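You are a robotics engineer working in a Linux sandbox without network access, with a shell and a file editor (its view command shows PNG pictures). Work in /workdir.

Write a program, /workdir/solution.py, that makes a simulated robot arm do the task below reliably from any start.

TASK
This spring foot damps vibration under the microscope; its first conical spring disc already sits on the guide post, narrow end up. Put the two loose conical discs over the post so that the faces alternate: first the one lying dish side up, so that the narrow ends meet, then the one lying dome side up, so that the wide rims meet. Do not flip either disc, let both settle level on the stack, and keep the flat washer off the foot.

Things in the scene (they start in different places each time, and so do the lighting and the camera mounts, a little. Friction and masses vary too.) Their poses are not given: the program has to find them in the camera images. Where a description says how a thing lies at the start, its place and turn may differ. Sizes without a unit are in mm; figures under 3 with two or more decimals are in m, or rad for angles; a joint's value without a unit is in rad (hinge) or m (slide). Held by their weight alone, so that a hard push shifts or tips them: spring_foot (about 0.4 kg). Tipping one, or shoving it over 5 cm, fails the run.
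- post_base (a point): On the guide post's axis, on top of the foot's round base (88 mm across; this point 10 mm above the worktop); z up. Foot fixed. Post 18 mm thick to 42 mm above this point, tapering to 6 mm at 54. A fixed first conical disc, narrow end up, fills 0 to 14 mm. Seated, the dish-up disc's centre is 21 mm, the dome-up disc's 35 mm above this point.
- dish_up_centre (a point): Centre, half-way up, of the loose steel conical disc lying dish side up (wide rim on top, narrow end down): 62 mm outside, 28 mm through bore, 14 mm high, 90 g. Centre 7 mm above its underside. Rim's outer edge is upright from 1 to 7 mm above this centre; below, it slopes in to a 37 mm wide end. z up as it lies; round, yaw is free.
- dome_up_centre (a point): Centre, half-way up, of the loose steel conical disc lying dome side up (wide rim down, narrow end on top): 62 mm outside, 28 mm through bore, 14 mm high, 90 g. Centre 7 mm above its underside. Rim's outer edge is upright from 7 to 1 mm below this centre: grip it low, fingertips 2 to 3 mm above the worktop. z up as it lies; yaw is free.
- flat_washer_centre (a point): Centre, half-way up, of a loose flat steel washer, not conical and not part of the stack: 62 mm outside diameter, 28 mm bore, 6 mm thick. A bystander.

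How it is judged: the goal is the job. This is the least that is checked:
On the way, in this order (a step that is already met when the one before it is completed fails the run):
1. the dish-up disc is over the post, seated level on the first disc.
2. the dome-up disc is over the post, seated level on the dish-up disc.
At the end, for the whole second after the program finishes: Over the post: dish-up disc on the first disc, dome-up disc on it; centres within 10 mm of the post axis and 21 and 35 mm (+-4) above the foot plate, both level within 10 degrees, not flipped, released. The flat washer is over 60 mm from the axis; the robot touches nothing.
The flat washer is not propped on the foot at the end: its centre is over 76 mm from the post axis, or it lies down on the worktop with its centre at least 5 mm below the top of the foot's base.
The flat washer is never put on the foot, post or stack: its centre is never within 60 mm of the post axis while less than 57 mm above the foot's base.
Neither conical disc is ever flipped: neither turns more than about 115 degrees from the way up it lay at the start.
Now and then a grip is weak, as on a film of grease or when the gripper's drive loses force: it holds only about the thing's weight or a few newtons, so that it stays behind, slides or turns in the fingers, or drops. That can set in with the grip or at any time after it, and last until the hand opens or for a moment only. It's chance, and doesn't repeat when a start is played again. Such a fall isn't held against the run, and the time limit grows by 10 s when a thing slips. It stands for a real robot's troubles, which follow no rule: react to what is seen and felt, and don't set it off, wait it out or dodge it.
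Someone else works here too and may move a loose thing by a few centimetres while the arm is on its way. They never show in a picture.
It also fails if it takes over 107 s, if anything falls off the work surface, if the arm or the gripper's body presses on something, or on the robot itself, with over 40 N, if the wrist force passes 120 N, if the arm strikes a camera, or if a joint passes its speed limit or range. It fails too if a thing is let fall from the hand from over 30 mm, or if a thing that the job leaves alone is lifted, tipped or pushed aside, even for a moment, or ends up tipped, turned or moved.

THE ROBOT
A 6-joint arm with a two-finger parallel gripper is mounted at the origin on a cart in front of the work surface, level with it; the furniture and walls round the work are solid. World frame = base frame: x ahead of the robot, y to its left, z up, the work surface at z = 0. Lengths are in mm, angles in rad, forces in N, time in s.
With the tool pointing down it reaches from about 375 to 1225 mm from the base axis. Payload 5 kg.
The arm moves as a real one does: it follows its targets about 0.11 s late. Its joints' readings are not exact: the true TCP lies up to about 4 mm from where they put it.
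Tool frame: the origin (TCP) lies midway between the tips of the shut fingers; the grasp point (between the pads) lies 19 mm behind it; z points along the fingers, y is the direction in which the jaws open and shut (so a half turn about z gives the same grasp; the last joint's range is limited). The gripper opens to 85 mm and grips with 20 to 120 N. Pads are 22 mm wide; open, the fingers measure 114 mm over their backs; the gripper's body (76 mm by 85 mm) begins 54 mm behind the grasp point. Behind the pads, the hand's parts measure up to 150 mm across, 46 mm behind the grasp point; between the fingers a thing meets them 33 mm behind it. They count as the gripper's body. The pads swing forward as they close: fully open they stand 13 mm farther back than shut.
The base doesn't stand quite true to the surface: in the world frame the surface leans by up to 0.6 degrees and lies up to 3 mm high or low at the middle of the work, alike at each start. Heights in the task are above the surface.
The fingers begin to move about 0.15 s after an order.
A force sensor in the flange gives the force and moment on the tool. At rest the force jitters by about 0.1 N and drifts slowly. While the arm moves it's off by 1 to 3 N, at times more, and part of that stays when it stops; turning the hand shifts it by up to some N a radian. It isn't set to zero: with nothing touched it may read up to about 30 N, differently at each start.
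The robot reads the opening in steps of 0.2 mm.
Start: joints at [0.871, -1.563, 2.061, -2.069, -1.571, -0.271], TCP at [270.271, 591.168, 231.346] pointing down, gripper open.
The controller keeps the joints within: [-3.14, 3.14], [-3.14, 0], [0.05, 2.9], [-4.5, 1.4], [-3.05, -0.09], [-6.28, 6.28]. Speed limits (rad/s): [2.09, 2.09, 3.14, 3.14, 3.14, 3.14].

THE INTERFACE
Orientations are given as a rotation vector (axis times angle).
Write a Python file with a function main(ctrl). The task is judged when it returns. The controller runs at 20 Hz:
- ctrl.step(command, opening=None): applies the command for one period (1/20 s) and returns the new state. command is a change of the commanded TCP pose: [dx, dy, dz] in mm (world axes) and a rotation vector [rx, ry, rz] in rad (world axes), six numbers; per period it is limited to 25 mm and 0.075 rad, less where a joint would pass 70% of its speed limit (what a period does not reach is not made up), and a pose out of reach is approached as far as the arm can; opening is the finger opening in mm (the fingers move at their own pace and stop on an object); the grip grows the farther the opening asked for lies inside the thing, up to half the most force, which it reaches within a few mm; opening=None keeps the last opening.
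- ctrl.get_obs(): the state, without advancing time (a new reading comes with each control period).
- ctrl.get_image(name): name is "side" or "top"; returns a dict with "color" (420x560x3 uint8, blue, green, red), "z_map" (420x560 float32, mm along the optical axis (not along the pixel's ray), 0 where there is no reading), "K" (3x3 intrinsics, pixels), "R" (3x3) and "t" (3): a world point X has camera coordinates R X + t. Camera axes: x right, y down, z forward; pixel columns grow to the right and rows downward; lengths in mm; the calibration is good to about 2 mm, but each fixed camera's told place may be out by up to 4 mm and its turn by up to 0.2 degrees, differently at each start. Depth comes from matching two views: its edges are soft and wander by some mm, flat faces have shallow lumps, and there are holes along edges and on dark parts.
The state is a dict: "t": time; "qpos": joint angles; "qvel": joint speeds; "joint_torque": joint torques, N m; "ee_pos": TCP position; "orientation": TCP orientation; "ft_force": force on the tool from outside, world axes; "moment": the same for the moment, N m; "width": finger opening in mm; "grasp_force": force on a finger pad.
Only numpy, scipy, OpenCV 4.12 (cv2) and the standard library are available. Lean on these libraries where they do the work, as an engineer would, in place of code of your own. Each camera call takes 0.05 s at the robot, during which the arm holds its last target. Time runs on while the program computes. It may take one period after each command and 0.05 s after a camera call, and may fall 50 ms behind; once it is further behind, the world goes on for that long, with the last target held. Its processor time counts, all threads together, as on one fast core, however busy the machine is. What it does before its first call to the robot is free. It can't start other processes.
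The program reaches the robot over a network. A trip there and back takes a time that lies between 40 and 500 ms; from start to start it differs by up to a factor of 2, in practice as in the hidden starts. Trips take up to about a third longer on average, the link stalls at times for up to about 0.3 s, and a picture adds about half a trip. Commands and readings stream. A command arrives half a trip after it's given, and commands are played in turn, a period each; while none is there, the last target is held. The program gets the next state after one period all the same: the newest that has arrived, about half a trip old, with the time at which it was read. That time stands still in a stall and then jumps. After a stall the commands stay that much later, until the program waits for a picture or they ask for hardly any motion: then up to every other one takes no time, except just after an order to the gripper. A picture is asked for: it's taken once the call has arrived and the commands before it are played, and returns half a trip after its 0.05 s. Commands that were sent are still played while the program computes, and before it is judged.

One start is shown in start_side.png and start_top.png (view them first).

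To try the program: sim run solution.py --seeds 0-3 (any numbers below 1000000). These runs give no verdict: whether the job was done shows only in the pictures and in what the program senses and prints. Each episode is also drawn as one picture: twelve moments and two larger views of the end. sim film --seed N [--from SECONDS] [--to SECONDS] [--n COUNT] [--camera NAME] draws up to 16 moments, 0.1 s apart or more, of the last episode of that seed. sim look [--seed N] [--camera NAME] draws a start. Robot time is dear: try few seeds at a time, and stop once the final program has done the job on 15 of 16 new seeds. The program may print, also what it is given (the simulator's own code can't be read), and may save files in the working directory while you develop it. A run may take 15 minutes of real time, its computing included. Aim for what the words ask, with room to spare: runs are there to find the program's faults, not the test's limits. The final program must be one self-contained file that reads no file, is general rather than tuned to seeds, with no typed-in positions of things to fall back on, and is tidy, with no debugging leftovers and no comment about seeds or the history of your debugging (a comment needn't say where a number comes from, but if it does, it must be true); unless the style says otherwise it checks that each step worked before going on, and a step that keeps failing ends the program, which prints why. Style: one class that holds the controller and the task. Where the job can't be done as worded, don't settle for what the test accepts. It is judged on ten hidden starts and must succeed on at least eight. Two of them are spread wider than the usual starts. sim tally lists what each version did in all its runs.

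View /workdir/start_side.png

View /workdir/start_top.png

```bash
cd /workdir; ls -la; sim --help; sim run --help; sim film --help; sim look --help; python3 -V; nproc
```

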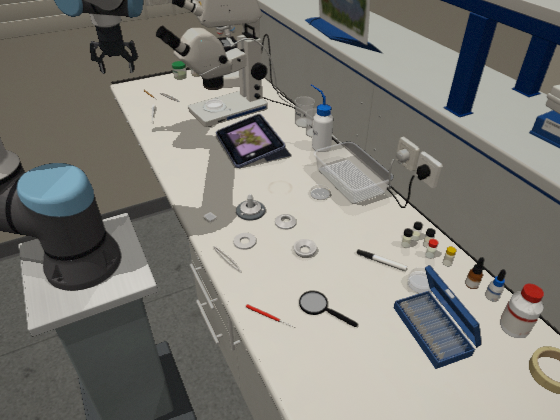

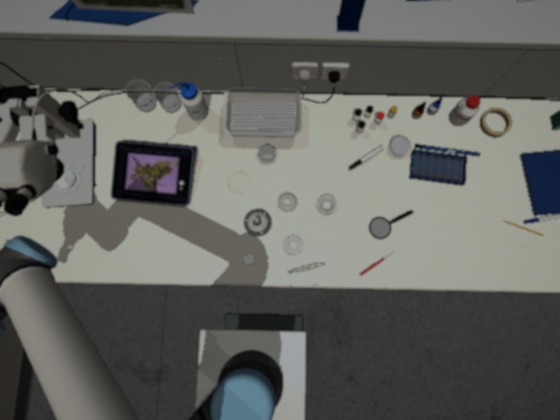

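```text
total 576
drwxr-xr-x  3 agent agent   4096 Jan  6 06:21 .
drwxr-xr-x 23 root  root    4096 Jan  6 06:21 ..
drwxr-xr-x  2 agent agent   4096 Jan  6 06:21 pics
-rw-r--r--  1 agent agent 332641 Jan  1  1970 start_side.png
-rw-r--r--  1 agent agent 239284 Jan  1  1970 start_top.png
usage: sim [-h] {run,look,film,tally} ...

positional arguments:
  {run,look,film,tally}

options:
  -h, --help            show this help message and exit
usage: sim run [-h] [--seeds SEEDS] [--film] program

positional arguments:
  program

options:
  -h, --help     show this help message and exit
  --seeds SEEDS
  --film
usage: sim film [-h] [--seed SEED] [--from START] [--to STOP] [--n N]
                [--camera CAMERA]

options:
  -h, --help       show this help message and exit
  --seed SEED
  --from START
  --to STOP
  --n N
  --camera CAMERA
usage: sim look [-h] [--seed SEED] [--camera CAMERA]

options:
  -h, --help       show this help message and exit
  --seed SEED
  --camera CAMERA
Python 3.13.15
4
```

```bash
cd /workdir; mkdir -p data; cat > grab.py <<'E'
import numpy as np, pickle, time, os
def main(ctrl):
    o=ctrl.get_obs(); print(o)
    out=[]
    for i in range(3):
        for n in ("top","side"):
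            im=ctrl.get_image(n); out.append((n,im)); print(n,ctrl.get_obs()['t'])
    k=len(os.listdir('/workdir/data'))
    pickle.dump(out,open('/workdir/data/g%d_%d.pkl'%(k,os.getpid()),'wb'))
    for n,im in out[:2]: print(n,im['K'],im['R'],im['t'],-im['R'].T@im['t'])
E
sim run grab.py --seeds 0-3; ls data pics
```

```text
seed 0: ran (4.34 s)
  peaks (forces smoothed over 0.04 s; joint_speed as a share of its limit): {'wrist_N': 0.04, 'joint_speed': 0.0}
  printed:
    {'t': 0.0, 'qpos': array([ 0.87099812, -1.56330093,  2.06120351, -2.06879923, -1.5707995 ,
           -0.27100519]), 'qvel': array([ 0.00192308, -0.00099925, -0.00337389, -0.00190661, -0.00203062,
           -0.0003053 ]), 'joint_torque': array([ 1.09028806e-04, -4.15113931e+01, -4.15578291e+01, -4.14854592e+00,
            1.29136051e-02,  9.01249354e-03]), 'ee_pos': array([270.27011942, 591.16577424, 231.34445651]), 'orientation': array([-2.64318809e+00, -1.69793812e+00, -1.52023382e-04]), 'ft_force': array([  6.55478923,  12.33183172, -20.63881891]), 'moment': array([ 0.2919521 , -0.37840641, -0.13277107]), 'grasp_force': 0.0, 'width': 85.47}
    top 0.3417
    side 0.875
    top 1.375
    side 1.85
    top 2.3667
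    side 2.8667
    top [[427.50315697   0.         286.02632743]
     [  0.         427.50315697 202.93632253]
     [  0.           0.           1.        ]] [[-2.75787205e-03 -9.99931935e-01  1.13366239e-02]
     [-9.76626141e-01  2.56677781e-04 -2.14944912e-01]
     [ 2.14927372e-01 -1.16644338e-02 -9.76560375e-01]] [ -58.83717797  537.5898474  1241.66457508] [ 257.99432914  -44.48784634 1328.7796402 ]
    side [[465.21570991   0.         280.26331067]
     [  0.         465.21570991 207.62395176]
     [  0.           0.           1.        ]] [[ 0.87099716 -0.49111092 -0.01319123]
     [-0.32035504 -0.54739109 -0.77313365]
     [ 0.37247361  0.6776231  -0.63410594]] [-498.0866414   156.51024972 1203.82160064] [  35.57911759 -974.68079268  877.78339329]
seed 1: ran (4.6 s)
  peaks (forces smoothed over 0.04 s; joint_speed as a share of its limit): {'wrist_N': 0.04, 'joint_speed': 0.0}
  printed:
    {'t': 0.0, 'qpos': array([ 0.87100054, -1.56329871,  2.06120013, -2.06880164, -1.57079881,
           -0.27099879]), 'qvel': array([-0.00067045,  0.00082901, -0.00282073, -0.00050179,  0.00518637,
            0.00296714]), 'joint_torque': array([ 5.03047023e-03, -4.15411530e+01, -4.15465967e+01, -4.14517557e+00,
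            3.79921753e-02,  2.10686790e-02]), 'ee_pos': array([270.27028177, 591.16862618, 231.34545411]), 'orientation': array([-2.64319003e+00, -1.69793194e+00, -1.57053338e-04]), 'ft_force': array([  1.76279407, -11.94628676,  -5.32712473]), 'moment': array([-0.12300952,  0.0529512 , -0.15060502]), 'grasp_force': 0.0, 'width': 85.47}
    top 0.375
    side 0.9833
    top 1.4833
    side 2.0833
    top 2.575
    side 3.1
    top [[427.50315697   0.         286.02632743]
     [  0.         427.50315697 202.93632253]
     [  0.           0.           1.        ]] [[-0.01903833 -0.99971322  0.0145267 ]
     [-0.98144507  0.01591384 -0.19108198]
     [ 0.190796   -0.01789504 -0.98146658]] [ -70.25382425  509.67860652 1250.76832173] [ 260.24244213  -55.96207029 1325.99826335]
    side [[465.21570991   0.         280.26331067]
     [  0.         465.21570991 207.62395176]
     [  0.           0.           1.        ]] [[ 0.87905653 -0.47670569 -0.00336213]
     [-0.31632798 -0.57801094 -0.75222334]
     [ 0.35664581  0.66231037 -0.65889964]] [-505.7133844   134.0798345  1216.45826251] [  53.11911678 -969.24976517  900.68162287]
seed 2: ran (4.23 s)
  peaks (forces smoothed over 0.04 s; joint_speed as a share of its limit): {'wrist_N': 0.04, 'joint_speed': 0.0}
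  printed:
    {'t': 0.0, 'qpos': array([ 0.87100379, -1.56329863,  2.06120169, -2.06879946, -1.57080145,
           -0.27099685]), 'qvel': array([-0.00113815, -0.00151259,  0.0027669 ,  0.00100748,  0.0033691 ,
           -0.00306303]), 'joint_torque': array([ 1.90557620e-04, -4.15611580e+01, -4.15587160e+01, -4.14899835e+00,
            1.49728921e-02, -1.64132350e-02]), 'ee_pos': array([270.26797277, 591.16786447, 231.34417345]), 'orientation': array([-2.64319198e+00, -1.69793565e+00, -1.52542743e-04]), 'ft_force': array([ -0.49246701,  -4.39607182, -17.76223846]), 'moment': array([ 0.17166385,  0.23281342, -0.06154687]), 'grasp_force': 0.0, 'width': 85.47}
    top 0.3333
    side 0.8167
    top 1.35
    side 1.8333
    top 2.3083
    side 2.7667
    top [[427.50315697   0.         286.02632743]
     [  0.         427.50315697 202.93632253]
     [  0.           0.           1.        ]] [[-0.02425399 -0.99970239  0.00262217]
     [-0.97765584  0.0231711  -0.20893099]
     [ 0.20880805 -0.00763099 -0.97792687]] [ -59.852558    523.37246835 1271.26185196] [ 244.77677266  -62.26087499 1352.70679772]
    side [[465.21570991   0.         280.26331067]
     [  0.         465.21570991 207.62395176]
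     [  0.           0.           1.        ]] [[ 0.88001795 -0.47481636 -0.01085526]
     [-0.3057936  -0.54896925 -0.77789655]
     [ 0.3633988   0.68788239 -0.6282986 ]] [-504.23004165  178.64672579 1212.76874713] [  57.64180571 -975.58738187  895.47602097]
seed 3: ran (4.69 s)
  peaks (forces smoothed over 0.04 s; joint_speed as a share of its limit): {'wrist_N': 0.04, 'joint_speed': 0.0}
  printed:
    {'t': 0.0, 'qpos': array([ 0.87100145, -1.56329906,  2.06119927, -2.06879973, -1.57079556,
           -0.27100007]), 'qvel': array([-0.00175579,  0.00204176,  0.00079236,  0.00175404,  0.00035568,
           -0.00218229]), 'joint_torque': array([-1.88042036e-02, -4.15947683e+01, -4.15638288e+01, -4.12353705e+00,
            2.56823075e-02, -3.31998704e-03]), 'ee_pos': array([270.2689663 , 591.16941348, 231.34598059]), 'orientation': array([-2.64318573e+00, -1.69793326e+00, -1.54500277e-04]), 'ft_force': array([5.8784561 , 0.11359919, 0.81702562]), 'moment': array([ 0.0023525 , -0.07853698, -0.03497774]), 'grasp_force': 0.0, 'width': 85.47}
    top 0.3833
    side 0.9917
    top 1.5417
    side 2.0833
    top 2.6083
    side 3.2
    top [[427.50315697   0.         286.02632743]
     [  0.         427.50315697 202.93632253]
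     [  0.           0.           1.        ]] [[ 0.01894458 -0.99977094  0.00995798]
     [-0.98008922 -0.02053871 -0.19749251]
     [ 0.1976518  -0.0060183  -0.98025382]] [ -81.19843151  520.0123616  1269.60504238] [ 260.25705906  -62.85858563 1348.04230889]
    side [[465.21570991   0.         280.26331067]
     [  0.         465.21570991 207.62395176]
     [  0.           0.           1.        ]] [[ 0.88682537 -0.46127789  0.02763113]
     [-0.27514383 -0.57512357 -0.77040817]
     [ 0.37126357  0.67561498 -0.63695194]] [-507.47943216  133.77109135 1216.40238217] [  35.24603617 -978.97379711  891.87042546]
4 run
data:
g0_873.pkl
g1_876.pkl
g2_878.pkl
g3_879.pkl

pics:
```

```bash
cd /workdir; cat > view.py <<'E'
import pickle,glob,cv2,numpy as np
def cloud(im):
    K,R,t=im['K'],im['R'],im['t'];z=im['z_map']
    v,u=np.mgrid[:420,:560]
    P=np.stack([(u-K[0,2])/K[0,0]*z,(v-K[1,2])/K[1,1]*z,z],-1)
    return (P-t)@R
if __name__=="__main__":
  for name in ('top','side'):
    rows=[]
    for f in sorted(glob.glob('data/g*.pkl')):
        d=[im for n,im in pickle.load(open(f,'rb')) if n==name]
        im=d[0]
        p=im['K']@(im['R']@np.array([580,-80,0])+im['t']);u,v=(p[:2]/p[2]).astype(int)
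        sl=(slice(v-65,v+65),slice(u-85,u+85))
        r=[im['color'][sl]]
        for im in d[:2]:
            h=cloud(im)[...,2]
            c=cv2.applyColorMap(np.clip((h+8)*7,0,255).astype(np.uint8),cv2.COLORMAP_TURBO);c[im['z_map']==0]=0
            r.append(c[sl])
        rows.append(cv2.resize(np.hstack(r),None,fx=3,fy=3,interpolation=cv2.INTER_NEAREST))
    cv2.imwrite(f'v_{name}.png',np.vstack(rows))
E
python3 view.py
```

View /workdir/v_top.png

View /workdir/v_side.png

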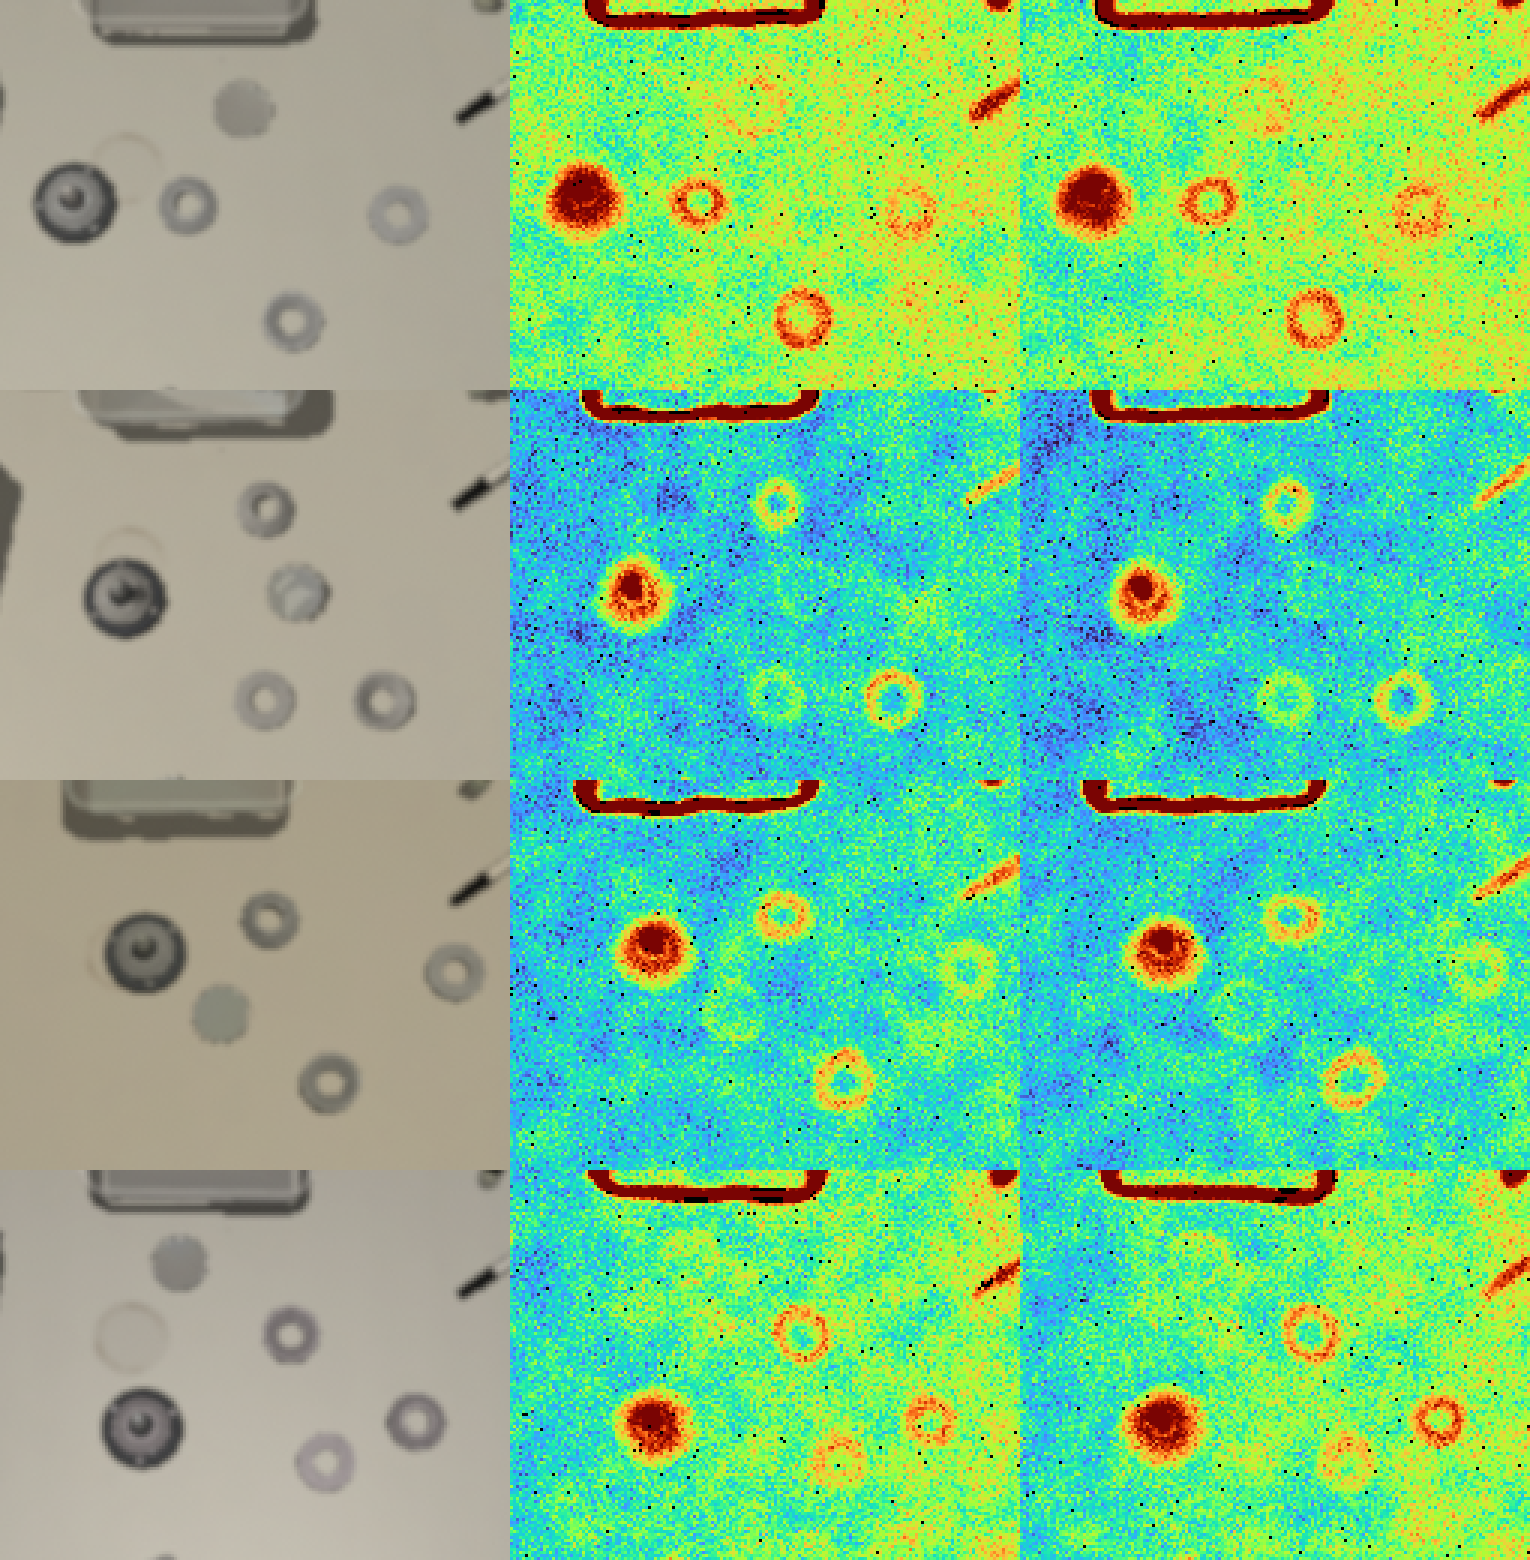

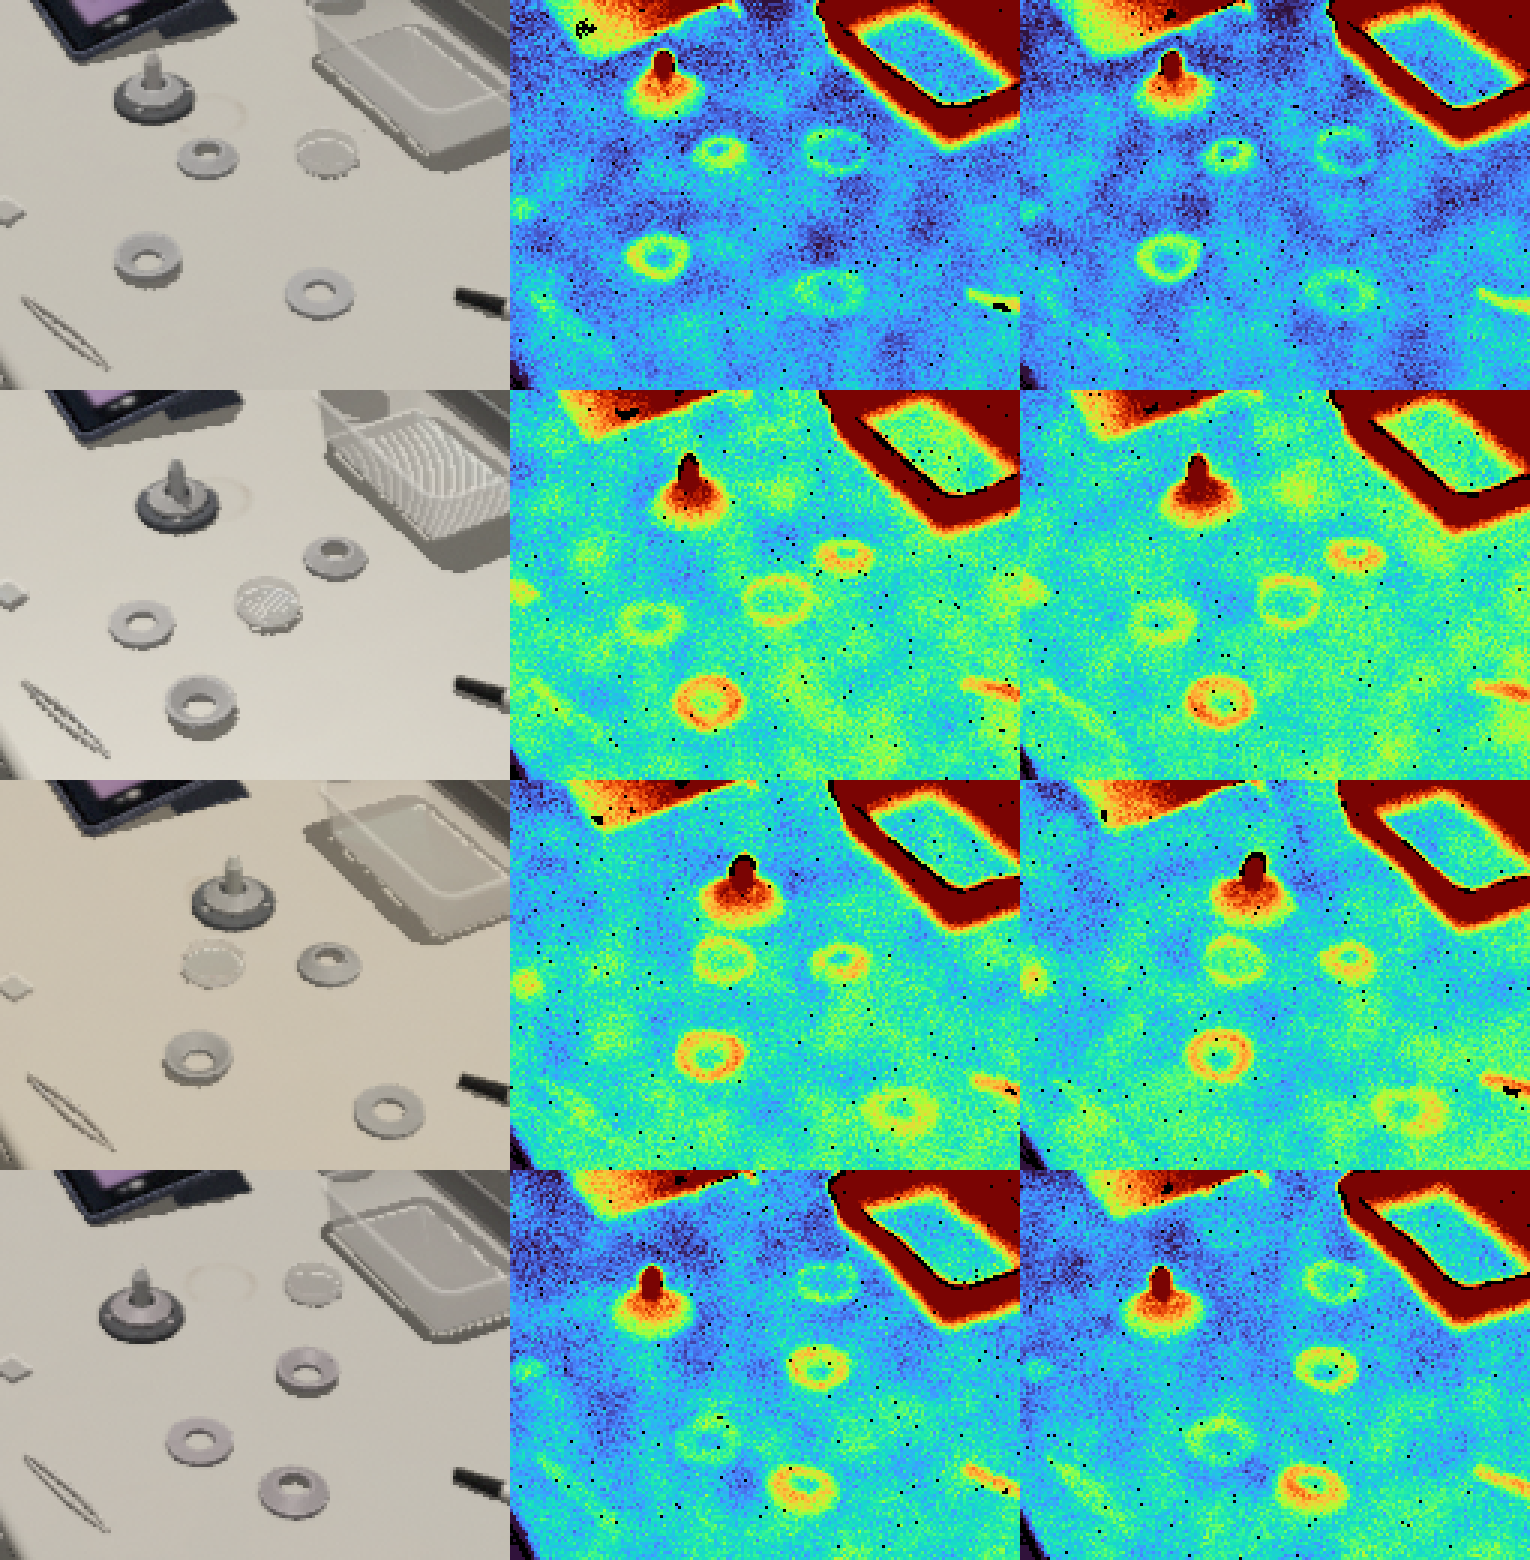

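```bash
cd /workdir; sim look --seed 4 --camera foo; for s in $(seq 4 27); do sim look --seed $s --camera top; done | tail -3; ls pics | head; sim tally
```

```text
picture: /workdir/pics/look_23.png
picture: /workdir/pics/look_24.png
picture: /workdir/pics/look_25.png
look_10.png
look_11.png
look_12.png
look_13.png
look_14.png
look_15.png
look_16.png
look_17.png
look_18.png
look_19.png
version 1, grab.py: 4 runs, on seeds 0-3; peak wrist force 0 N, highest fall 0 mm, largest shift of a thing to be left alone 0 mm
The program as it stands hasn't run.
refused: cameras: side, top
```

```bash
cd /workdir; ls pics; sim look --seed 26 --camera top; python3 -c "
import cv2,glob,numpy as np
fs=sorted(glob.glob('pics/look_*.png'),key=lambda s:int(s[10:-4]))[:24]
ims=[cv2.imread(f) for f in fs];print(ims[0].shape)
h,w=ims[0].shape[:2];k=w/560
c=[cv2.resize(i[int(110*k):int(300*k),int(170*k):int(420*k)],(325,247)) for i in ims]
while len(c)%5:c.append(c[0]*0)
cv2.imwrite('m.png',np.vstack([np.hstack(c[i:i+5]) for i in range(0,len(c),5)]))"
```

View /workdir/m.png

```text
look_10.png
look_11.png
look_12.png
look_13.png
look_14.png
look_15.png
look_16.png
look_17.png
look_18.png
look_19.png
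look_2.png
look_20.png
look_21.png
look_22.png
look_23.png
look_24.png
look_25.png
look_3.png
look_4.png
look_5.png
look_6.png
look_7.png
look_8.png
look_9.png
picture: /workdir/pics/look_26.png
(420, 560, 3)
```

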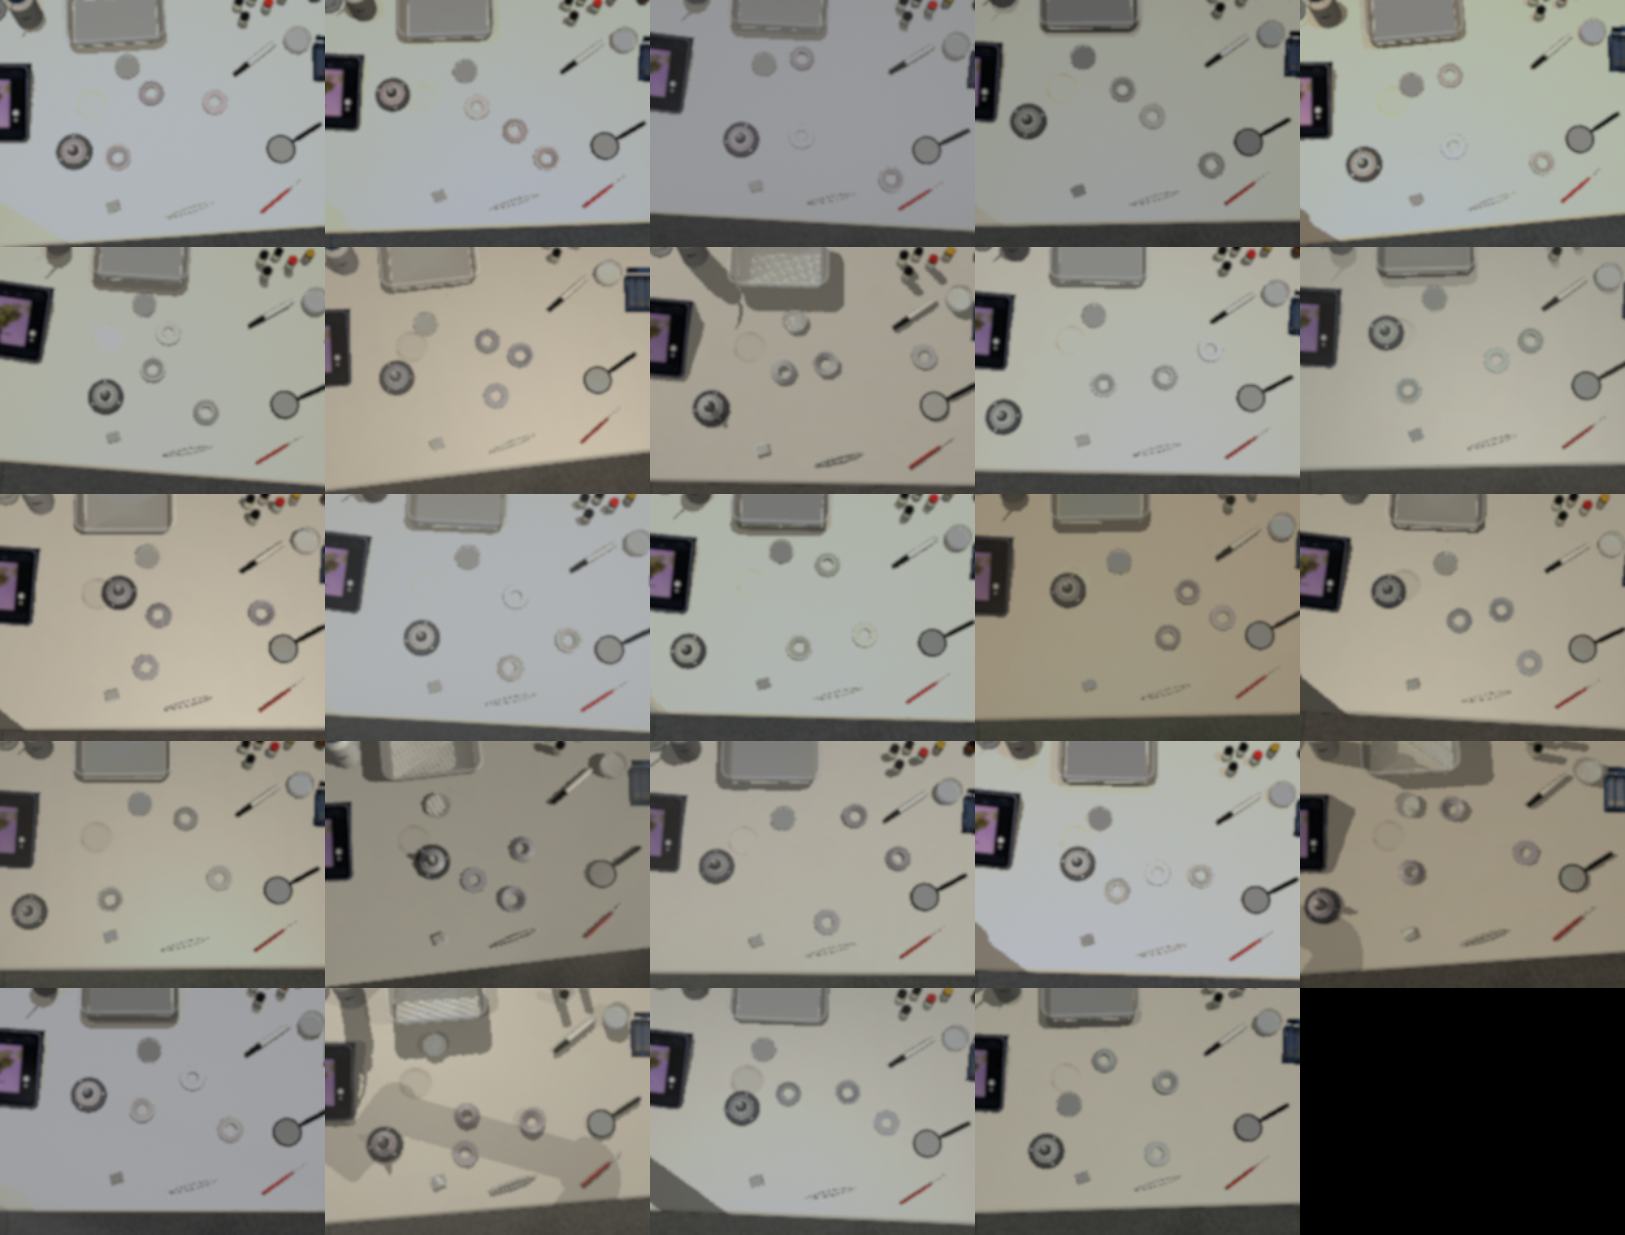

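```bash
cd /workdir; cat > per.py <<'E'
import cv2, numpy as np
from scipy.spatial.transform import Rotation
DISH=[(14,0),(18.5,0),(31,8),(31,14),(26.5,14),(14,6),(14,0)]
DOME=[(r,14-z) for r,z in DISH[::-1]]
WASHER=[(14,0),(31,0),(31,6),(14,6),(14,0)]
FOOT=[(44,0),(44,10),(31,10),(31,16),(18.5,24),(14,24),(14,10),(9,10),(9,52),(3,64),(0,64)]
SH=dict(dish=DISH,dome=DOME,washer=WASHER,foot=FOOT)
LO,HI=np.array([380.,-460]),np.array([820.,300])
CELL=2.
def cloud(z,K,R,t):
    v,u=np.indices(z.shape)
    return (np.dstack([(u-K[0,2])/K[0,0]*z,(v-K[1,2])/K[1,1]*z,z])-t)@R
def level(im):
    P=cloud(im['z_map'],im['K'],im['R'],im['t'])
    P=P[(im['z_map']>0)&(P[...,:2]>LO).all(2)&(P[...,:2]<HI).all(2)&(abs(P[...,2])<25)][::3]
    mid=(LO+HI)/2
    A=np.c_[P[:,:2]-mid,np.ones(len(P))];c=np.array([0,0,np.median(P[:,2])])
    for tol in (10,6,5,5):
        k=abs(P[:,2]-A@c)<tol; c=np.linalg.lstsq(A[k],P[k,2],rcond=None)[0]
    Q=Rotation.from_rotvec([c[1],-c[0],0]).as_matrix()
    R=im['R']@Q; t=im['t']+im['R']@(np.r_[mid,c[2]]-Q@np.r_[mid,0])
    return dict(K=im['K'],R=R,t=t,eye=-R.T@t,plane=c)
def project(cam,P):
    p=(P@cam['R'].T+cam['t'])@cam['K'].T
    return p[...,:2]/p[...,2:]
def grid(lo,hi,z,cell=CELL):
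    x,y=np.meshgrid(np.arange(lo[0],hi[0]+cell/2,cell),np.arange(lo[1],hi[1]+cell/2,cell),indexing='ij')
    return np.dstack([x,y,np.full_like(x,z)])
def sample(cam,img,P):
    return cv2.remap(img,project(cam,P).astype(np.float32),None,cv2.INTER_LINEAR)
def heights(cam,im):
    z=im['z_map'];h=cloud(z,cam['K'],cam['R'],cam['t'])[...,2].astype(np.float32)
    ok=(z>0).astype(np.float32)
    fill=cv2.blur(h*ok,(5,5))/np.maximum(cv2.blur(ok,(5,5)),1e-3)
    return np.where(z>0,h,fill)
def cast(outline,eye,P):
    """P, eye in the shape's frame -> z of first hit (-inf), normal, face"""
    s=(P[...,:2]-eye[:2])/(P[...,2:]-eye[2]); p=P[...,:2]-s*P[...,2:]
    ss,sp,pp=(s*s).sum(-1),(s*p).sum(-1),(p*p).sum(-1)
    top=np.full(ss.shape,-np.inf);face=np.full(ss.shape,-1)
    for i,((r0,z0),(r1,z1)) in enumerate(zip(outline,outline[1:])):
        if z0==z1:
            rr=pp+2*sp*z0+ss*z0*z0
            hits=[np.where((rr>=min(r0,r1)**2)&(rr<=max(r0,r1)**2),z0,-np.inf)]
        else:
            b=(r1-r0)/(z1-z0);a=r0-b*z0
            A,B,C=ss-b*b,sp-a*b,pp-a*a
            with np.errstate(all='ignore'):
                root=np.sqrt(B*B-A*C);zs=[(-B+root)/A,(-B-root)/A]
            hits=[np.where((z>=min(z0,z1))&(z<=max(z0,z1)),z,-np.inf) for z in zs]
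        for z in hits:
            face[z>top]=i;top=np.maximum(top,z)
    return top,face,p,s
def template(cam,name,xy,half,z=7):
    G=grid((-half,-half),(half,half),z)
    h=np.maximum(cast(SH[name],cam['eye']-np.r_[xy,0],G)[0],0).astype(np.float32)
    return cv2.GaussianBlur(h,(0,0),3/CELL)
def match(H,T):
    """variance of the difference"""
    n=T.shape[0];g=np.hypot(*(np.indices(T.shape)-n//2));M=(g<=n//2).astype(np.float32);N=M.sum()
    cc=lambda a,b:cv2.matchTemplate(a,b,cv2.TM_CCORR)/N
    T0=(T-(T*M).sum()/N)*M
    return cc(H*H,M)-cc(H,M)**2-2*cc(H,T0)+(T0**2).sum()/N,(T0**2).sum()/N
E
cat > t1.py <<'E'
from per import *
import pickle,glob,time
for f in sorted(glob.glob('data/g*.pkl')):
    d=pickle.load(open(f,'rb'));print(f)
    for cn in('top','side'):
        ims=[im for n,im in d if n==cn];cam=level(ims[0]);print(cn,[level(i)['plane'].round(4) for i in ims])
        G=grid(LO,HI,7);H=np.mean([sample(cam,heights(cam,i),G) for i in ims[:2]],0)
        H=np.clip(H,-10,70)
        S={};E={}
        for n in SH:
            half=56 if n=='foot' else 42
            e,e0=match(H,template(cam,n,(600,-80),half));S[n]=np.pad(e,half//2,constant_values=999);E[n]=e0
        for n in SH:
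            e=S[n].copy();o=[]
            for k in range(3):
                i,j=np.unravel_index(e.argmin(),e.shape);o.append('%s %.1f'%(G[i,j,:2],e[i,j]));e[max(i-15,0):i+15,max(j-15,0):j+15]=999
            print('  ',n,'%.1f'%E[n],o)
E
python3 t1.py
```

```text
data/g0_873.pkl
top [array([ 1.000e-03, -9.200e-03,  9.862e+00]), array([-6.0000e-04, -1.0200e-02,  9.9431e+00]), array([ 3.0000e-04, -1.0100e-02,  9.8413e+00])]
   dish 22.6 ['[ 448. -116.] 4.0', '[572.  -8.] 8.5', '[ 562. -230.] 11.0']
   dome 21.3 ['[572.  -8.] 3.2', '[ 448. -116.] 7.3', '[ 562. -230.] 8.3']
   washer 5.8 ['[ 564. -230.] 2.6', '[422.  10.] 5.7', '[466. 192.] 5.9']
   foot 119.4 ['[576. 116.] 6.0', '[ 466. -394.] 75.3', '[576.  -8.] 77.2']
side [array([-0.0038, -0.0067, -1.0871]), array([-0.0031, -0.007 , -1.1189]), array([-0.0037, -0.0079, -1.293 ])]
   dish 22.8 ['[ 444. -114.] 5.6', '[ 556. -232.] 10.5', '[670. -66.] 14.9']
   dome 21.4 ['[570.  -4.] 4.1', '[ 446. -108.] 9.6', '[ 558. -228.] 12.4']
   washer 5.7 ['[ 560. -226.] 2.1', '[422.  58.] 4.7', '[ 728. -228.] 4.9']
   foot 113.2 ['[568. 122.] 9.1', '[556.  90.] 62.2', '[ 436. -122.] 71.0']
data/g1_876.pkl
top [array([ 6.0000e-04, -8.3000e-03,  2.7073e+00]), array([-2.000e-04, -8.700e-03,  2.582e+00]), array([ 1.9000e-03, -8.2000e-03,  2.6997e+00])]
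   dish 22.6 ['[ 454. -208.] 4.0', '[458. -84.] 8.3', '[672. -90.] 12.3']
   dome 21.3 ['[672. -90.] 3.9', '[460. -84.] 8.0', '[ 454. -208.] 11.3']
   washer 5.8 ['[460. -84.] 2.2', '[ 538. -242.] 5.5', '[ 476. -394.] 5.8']
   foot 118.5 ['[574.  68.] 7.4', '[676. -94.] 70.9', '[ 472. -390.] 87.0']
side [array([ 3.700e-03, -5.600e-03,  4.838e+00]), array([ 4.4000e-03, -5.7000e-03,  5.0995e+00]), array([ 3.8000e-03, -5.9000e-03,  4.9408e+00])]
   dish 22.8 ['[ 450. -204.] 5.3', '[452. -84.] 11.2', '[ 570. -118.] 15.3']
   dome 21.4 ['[666. -86.] 3.2', '[ 452. -198.] 8.2', '[454. -82.] 10.7']
   washer 5.7 ['[456. -78.] 1.4', '[716. 148.] 5.0', '[ 476. -384.] 5.0']
   foot 118.0 ['[570.  72.] 12.2', '[560.  40.] 64.4', '[ 444. -212.] 70.2']
data/g2_878.pkl
top [array([-1.4000e-03, -8.3000e-03,  3.7661e+00]), array([-1.7000e-03, -8.3000e-03,  3.7265e+00]), array([-1.6000e-03, -7.7000e-03,  3.7036e+00])]
   dish 22.6 ['[ 466. -156.] 4.6', '[ 582. -290.] 8.7', '[644. -96.] 9.6']
   dome 21.2 ['[644. -96.] 3.5', '[ 584. -290.] 9.0', '[ 468. -156.] 10.6']
   washer 5.8 ['[ 584. -290.] 2.3', '[ 510. -248.] 5.1', '[ 468. -384.] 5.8']
   foot 118.8 ['[610.  42.] 5.0', '[ 468. -380.] 74.5', '[646. -98.] 79.2']
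side [array([ 2.0000e-04, -8.5000e-03,  3.7825e+00]), array([-3.0000e-04, -8.9000e-03,  3.7206e+00]), array([-7.0000e-04, -9.5000e-03,  3.8362e+00])]
   dish 22.8 ['[ 472. -162.] 2.3', '[546. -52.] 9.2', '[ 584. -304.] 12.9']
   dome 21.4 ['[ 648. -104.] 2.7', '[ 586. -302.] 9.3', '[ 482. -390.] 13.1']
   washer 5.7 ['[ 588. -298.] 2.2', '[ 620. -178.] 5.2', '[674. 152.] 5.2']
   foot 118.0 ['[610.  30.] 4.7', '[ 466. -172.] 77.4', '[590.  -2.] 79.0']
data/g3_879.pkl
top [array([-3.00e-04, -1.36e-02,  7.58e+00]), array([-7.0000e-04, -1.3600e-02,  7.6002e+00]), array([-0.    , -0.0129,  7.6134])]
   dish 22.6 ['[ 614. -116.] 5.2', '[ 476. -156.] 10.0', '[ 522. -254.] 11.2']
   dome 21.3 ['[ 522. -254.] 3.1', '[ 476. -156.] 8.1', '[ 614. -116.] 14.5']
   washer 5.8 ['[ 478. -156.] 3.7', '[618. -14.] 5.5', '[698.   4.] 5.5']
   foot 119.4 ['[508.  40.] 7.5', '[ 480. -154.] 77.1', '[ 526. -254.] 78.6']
side [array([ 2.0000e-04, -1.2300e-02,  1.0953e+00]), array([-2.0000e-04, -1.1900e-02,  1.3304e+00]), array([-0.0013, -0.0133,  0.9949])]
   dish 22.8 ['[ 616. -114.] 3.4', '[ 476. -160.] 8.7', '[696.   2.] 12.1']
   dome 21.4 ['[ 522. -248.] 3.1', '[ 620. -110.] 12.7', '[ 478. -386.] 13.8']
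   washer 5.7 ['[ 480. -152.] 2.6', '[ 658. -200.] 5.1', '[ 594. -300.] 5.1']
   foot 114.2 ['[508.  44.] 8.6', '[494.  12.] 63.7', '[ 610. -124.] 67.8']
```

```bash
cd /workdir; (cat per.py; cat <<'E'
import pickle,os
def main(ctrl):
    log=[];pics=[]
    o=ctrl.get_obs();S=dict(p=o['ee_pos'].copy(),R=Rotation.from_rotvec(o['orientation']),o=o)
    def step(dp=np.zeros(3),dr=np.zeros(3),w=None):
        S['o']=o=ctrl.step(np.r_[dp,dr],w);S['p']=S['p']+dp;S['R']=Rotation.from_rotvec(dr)*S['R']
        log.append(np.r_[o['t'],S['p'],o['ee_pos'],o['ft_force'],o['width'],o['grasp_force'],o['moment']]);return o
    def wait(n,w=None):
        for i in range(n):step(w=w)
    def move(p,yaw=None,v=250):
        d=np.array(p)-S['p'];r=np.zeros(3)
        if yaw is not None:r=(Rotation.from_euler('z',yaw)*Rotation.from_rotvec([0,np.pi,0])*S['R'].inv()).as_rotvec()
        n=int(max(np.linalg.norm(d)/v*20*1.57,np.linalg.norm(r)/.04,6))
        for s in np.diff((1-np.cos(np.linspace(0,np.pi,n+1)))/2):step(d*s,r*s)
    def pic(tag):
        wait(6)
        for n in('side','top'):pics.append((tag,n,ctrl.get_image(n),ctrl.get_obs(),S['p'].copy()))
        o=ctrl.get_obs();print(tag,round(o['t'],1),S['p'].round(1),o['ee_pos'].round(1),o['width'],o['grasp_force'],o['ft_force'].round(1),o['qpos'].round(2))
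    pic('start');pos={n:[] for n in SH}
    for _,cn,im,_,_ in pics:
        cam=level(im);G=grid(LO,HI,7);H=np.clip(sample(cam,heights(cam,im),G),-10,70)
        for n in SH:
            half=56 if n=='foot' else 42
            e=np.pad(match(H,template(cam,n,(600,-80),half))[0],half//2,constant_values=999)
            pos[n].append(G[np.unravel_index(e.argmin(),e.shape)][:2])
    print(pos);pos={n:np.mean(v,0) for n,v in pos.items()}
    yaw=np.radians(-120)
    for n,zt in(('dish',4),('dome',2.5)):
        xy=pos[n];move([*xy,120],yaw);move([*xy,30]);pic(n+'hover');move([*xy,0],v=60);wait(15)
        f0=S['o']['ft_force'][2]
        for i in range(300):
            lead=S['o']['ee_pos'][2]-S['p'][2]
            o=step(np.array([0,0,-.25 if lead<1.2 else 0]))
            if o['ft_force'][2]-f0>5:break
        wait(15);zc=S['o']['ee_pos'][2];print('touch',S['p'],S['o']['ee_pos'],S['o']['ft_force'][2]-f0)
        move([*xy,zc+7.6+zt+.5]);pic(n+'around');wait(25,50);pic(n+'gripped');z=S['p'][2]
        move([*xy,z+30]);pic(n+'lift30');move([*xy,z+80]);pic(n+'lift80');move([*pos['foot'],z+80]);pic(n+'over')
        move([*xy,z+80]);move([*xy,z+1],v=80);wait(5);wait(20,85);move([*xy,120])
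    move([330,400,230]);pic('end')
    pickle.dump((np.array(log),pics),open('/workdir/data/e%d.pkl'%os.getpid(),'wb'))
E
) > exp.py; sim run exp.py --seeds 0-1; ls data pics
```

```text
seed 0: ran (57.73 s, 0.06 s of it while the program computed)
  peaks (forces smoothed over 0.04 s; joint_speed as a share of its limit): {'wrist_N': 75.33, 'joint_speed': 0.3}
  printed:
    start 1.2 [270.3 591.2 231.3] [270.3 591.2 231.3] 85.47 0.0 [  6.7  12.4 -20.7] [ 0.87 -1.56  2.06 -2.07 -1.57 -0.27]
    {'dish': [array([ 444., -114.]), array([ 448., -116.])], 'dome': [array([572.,  -4.]), array([572.,  -8.])], 'washer': [array([ 560., -226.]), array([ 562., -230.])], 'foot': [array([570., 122.]), array([574., 116.])]}
    dishhover 7.7 [ 446. -115.   30.] [ 446. -115.   30.] 85.47 0.0 [  6.6  12.6 -20.3] [-0.64 -1.59  2.57 -2.55 -1.57 -1.69]
    touch [ 446. -115.  -10.] [ 446.31506091 -115.23071101   -9.20154221] 66.2830167571171
    disharound 15.1 [ 446.  -115.     2.9] [ 446.  -115.     2.9] 85.47 0.0 [  6.6  12.2 -21. ] [-0.64 -1.52  2.59 -2.64 -1.57 -1.69]
    dishgripped 17.6 [ 446.  -115.     2.9] [ 446.7 -115.5    3.5] 59.052 59.64440417708829 [ 2.7 15.3 -1. ] [-0.64 -1.52  2.59 -2.64 -1.57 -1.69]
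    dishlift30 19.3 [ 446.  -115.    32.9] [ 446.  -115.    32.9] 58.83 64.3057557544671 [  7.   12.1 -21.6] [-0.64 -1.6   2.57 -2.54 -1.57 -1.69]
    dishlift80 20.9 [ 446.  -115.    82.9] [ 446.  -115.    82.9] 58.83 64.32394297560677 [  7.1  12.5 -21.9] [-0.64 -1.71  2.52 -2.38 -1.57 -1.69]
    dishover 23.9 [572.  119.   82.9] [571.9 119.   82.8] 58.83 64.32008189382032 [  6.4  11.9 -21.7] [-0.1  -1.49  2.31 -2.39 -1.57 -1.14]
    domehover 31.8 [572.  -6.  30.] [572.  -6.  30.] 85.02600000000001 0.0 [  7.3  12.4 -20.6] [-0.32 -1.41  2.37 -2.53 -1.57 -1.37]
    touch [572.    -6.   -10.75] [572.35858832  -6.15021179  -9.86067489] 43.330586098586366
    domearound 39.7 [572.   -6.    0.7] [572.   -6.    0.7] 85.02600000000001 0.0 [  7.1  13.  -21.1] [-0.32 -1.36  2.39 -2.6  -1.57 -1.37]
    domegripped 42.3 [572.   -6.    0.7] [572.8  -6.2   1.5] 58.164 59.64024949932764 [ 2.8 14.5 -1.1] [-0.32 -1.36  2.38 -2.6  -1.57 -1.37]
    domelift30 43.9 [572.   -6.   30.7] [571.9  -6.   30.7] 57.942 64.0574503094831 [  6.9  12.3 -21.5] [-0.32 -1.42  2.37 -2.53 -1.57 -1.37]
    domelift80 45.6 [572.   -6.   80.7] [571.9  -6.   80.7] 57.942 64.08480688560303 [  7.   12.1 -22.1] [-0.32 -1.51  2.34 -2.4  -1.57 -1.37]
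    domeover 47.7 [572.  119.   80.7] [571.9 119.   80.7] 57.942 64.08478765311884 [  6.8  12.4 -21.3] [-0.1  -1.49  2.32 -2.4  -1.57 -1.14]
    end 56.3 [330. 400. 230.] [330. 400. 230.] 85.02600000000001 0.0 [  7.1  12.2 -21. ] [ 0.54 -1.8   2.27 -2.04 -1.57 -0.51]
seed 1: ran (59.65 s, 0.07 s of it while the program computed)
  peaks (forces smoothed over 0.04 s; joint_speed as a share of its limit): {'wrist_N': 67.47, 'joint_speed': 0.3}
  printed:
    start 1.3 [270.3 591.2 231.3] [270.3 591.2 231.3] 85.47 0.0 [  1.7 -11.7  -5.2] [ 0.87 -1.56  2.06 -2.07 -1.57 -0.27]
    {'dish': [array([ 470., -164.]), array([ 468., -156.])], 'dome': [array([ 650., -102.]), array([644., -94.])], 'washer': [array([ 588., -298.]), array([ 584., -290.])], 'foot': [array([612.,  28.]), array([608.,  40.])]}
    dishhover 8.2 [ 469. -160.   30.] [ 469. -160.   30.] 85.47 0.0 [  1.3 -11.9  -4.7] [-0.69 -1.53  2.51 -2.55 -1.57 -1.73]
    touch [ 469.  -160.    -9.5] [ 469.29480513 -160.22983119   -8.66142697] 58.853174225627356
    disharound 15.7 [ 469.  -160.     3.4] [ 469.  -160.     3.4] 85.47 0.0 [  1.5 -11.9  -5.5] [-0.69 -1.47  2.52 -2.63 -1.57 -1.73]
    dishgripped 18.3 [ 469.  -160.     3.4] [ 469.6 -160.5    4. ] 59.052 59.994677882641554 [-2.6 -9.2 13.3] [-0.69 -1.47  2.52 -2.63 -1.57 -1.73]
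    dishlift30 20.0 [ 469.  -160.    33.4] [ 469.  -160.    33.4] 58.83 64.32571856305003 [  1.9 -12.1  -6.4] [-0.69 -1.54  2.51 -2.54 -1.57 -1.73]
    dishlift80 21.8 [ 469.  -160.    83.4] [ 468.9 -160.    83.4] 58.83 64.35783399268985 [  1.8 -12.   -6.6] [-0.69 -1.64  2.47 -2.39 -1.57 -1.73]
    dishover 24.6 [610.   34.   83.4] [609.9  34.   83.4] 58.83 64.35259343124926 [  1.6 -12.2  -6.3] [-0.23 -1.45  2.27 -2.39 -1.57 -1.28]
    domehover 32.7 [647. -98.  30.] [647. -98.  30.] 85.02600000000001 0.0 [  1.3 -11.5  -4.8] [-0.42 -1.3   2.22 -2.48 -1.57 -1.47]
    touch [647.  -98.   -9.5] [647.31454916 -98.15269795  -8.63629016] 30.548228926751392
    domearound 40.3 [647. -98.   2.] [647. -98.   2.] 85.02600000000001 0.0 [  1.2 -11.9  -5.4] [-0.42 -1.26  2.23 -2.54 -1.57 -1.47]
    domegripped 42.9 [647. -98.   2.] [647.8 -98.3   2.9] 58.164 59.51252949424088 [ -2.9 -10.3  15. ] [-0.42 -1.26  2.23 -2.54 -1.57 -1.47]
    domelift30 44.7 [647. -98.  32.] [646.9 -98.   31.9] 57.72 64.04098086990416 [  2.1 -12.3  -6.4] [-0.42 -1.31  2.22 -2.48 -1.57 -1.47]
    domelift80 46.4 [647. -98.  82.] [646.9 -98.   81.9] 57.72 64.0819152072072 [  1.6 -12.1  -6.7] [-0.42 -1.38  2.19 -2.37 -1.57 -1.47]
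    domeover 48.7 [610.  34.  82.] [609.9  34.   81.9] 57.72 64.08211626112461 [  2.2 -12.   -5.9] [-0.23 -1.45  2.27 -2.39 -1.57 -1.28]
    end 58.2 [330. 400. 230.] [330. 400. 230.] 85.02600000000001 0.0 [  2.  -12.   -5.2] [ 0.54 -1.8   2.27 -2.04 -1.57 -0.51]
seed 0 drawn, picture: /workdir/pics/film_6_0.png
seed 1 drawn, picture: /workdir/pics/film_6_1.png
2 run
data:
e1257.pkl
e1258.pkl
g0_873.pkl
g1_876.pkl
g2_878.pkl
g3_879.pkl

pics:
film_6_0.png
film_6_1.png
look_10.png
look_11.png
look_12.png
look_13.png
look_14.png
look_15.png
look_16.png
look_17.png
look_18.png
look_19.png
look_2.png
look_20.png
look_21.png
look_22.png
look_23.png
look_24.png
look_25.png
look_26.png
look_3.png
look_4.png
look_5.png
look_6.png
look_7.png
look_8.png
look_9.png
```

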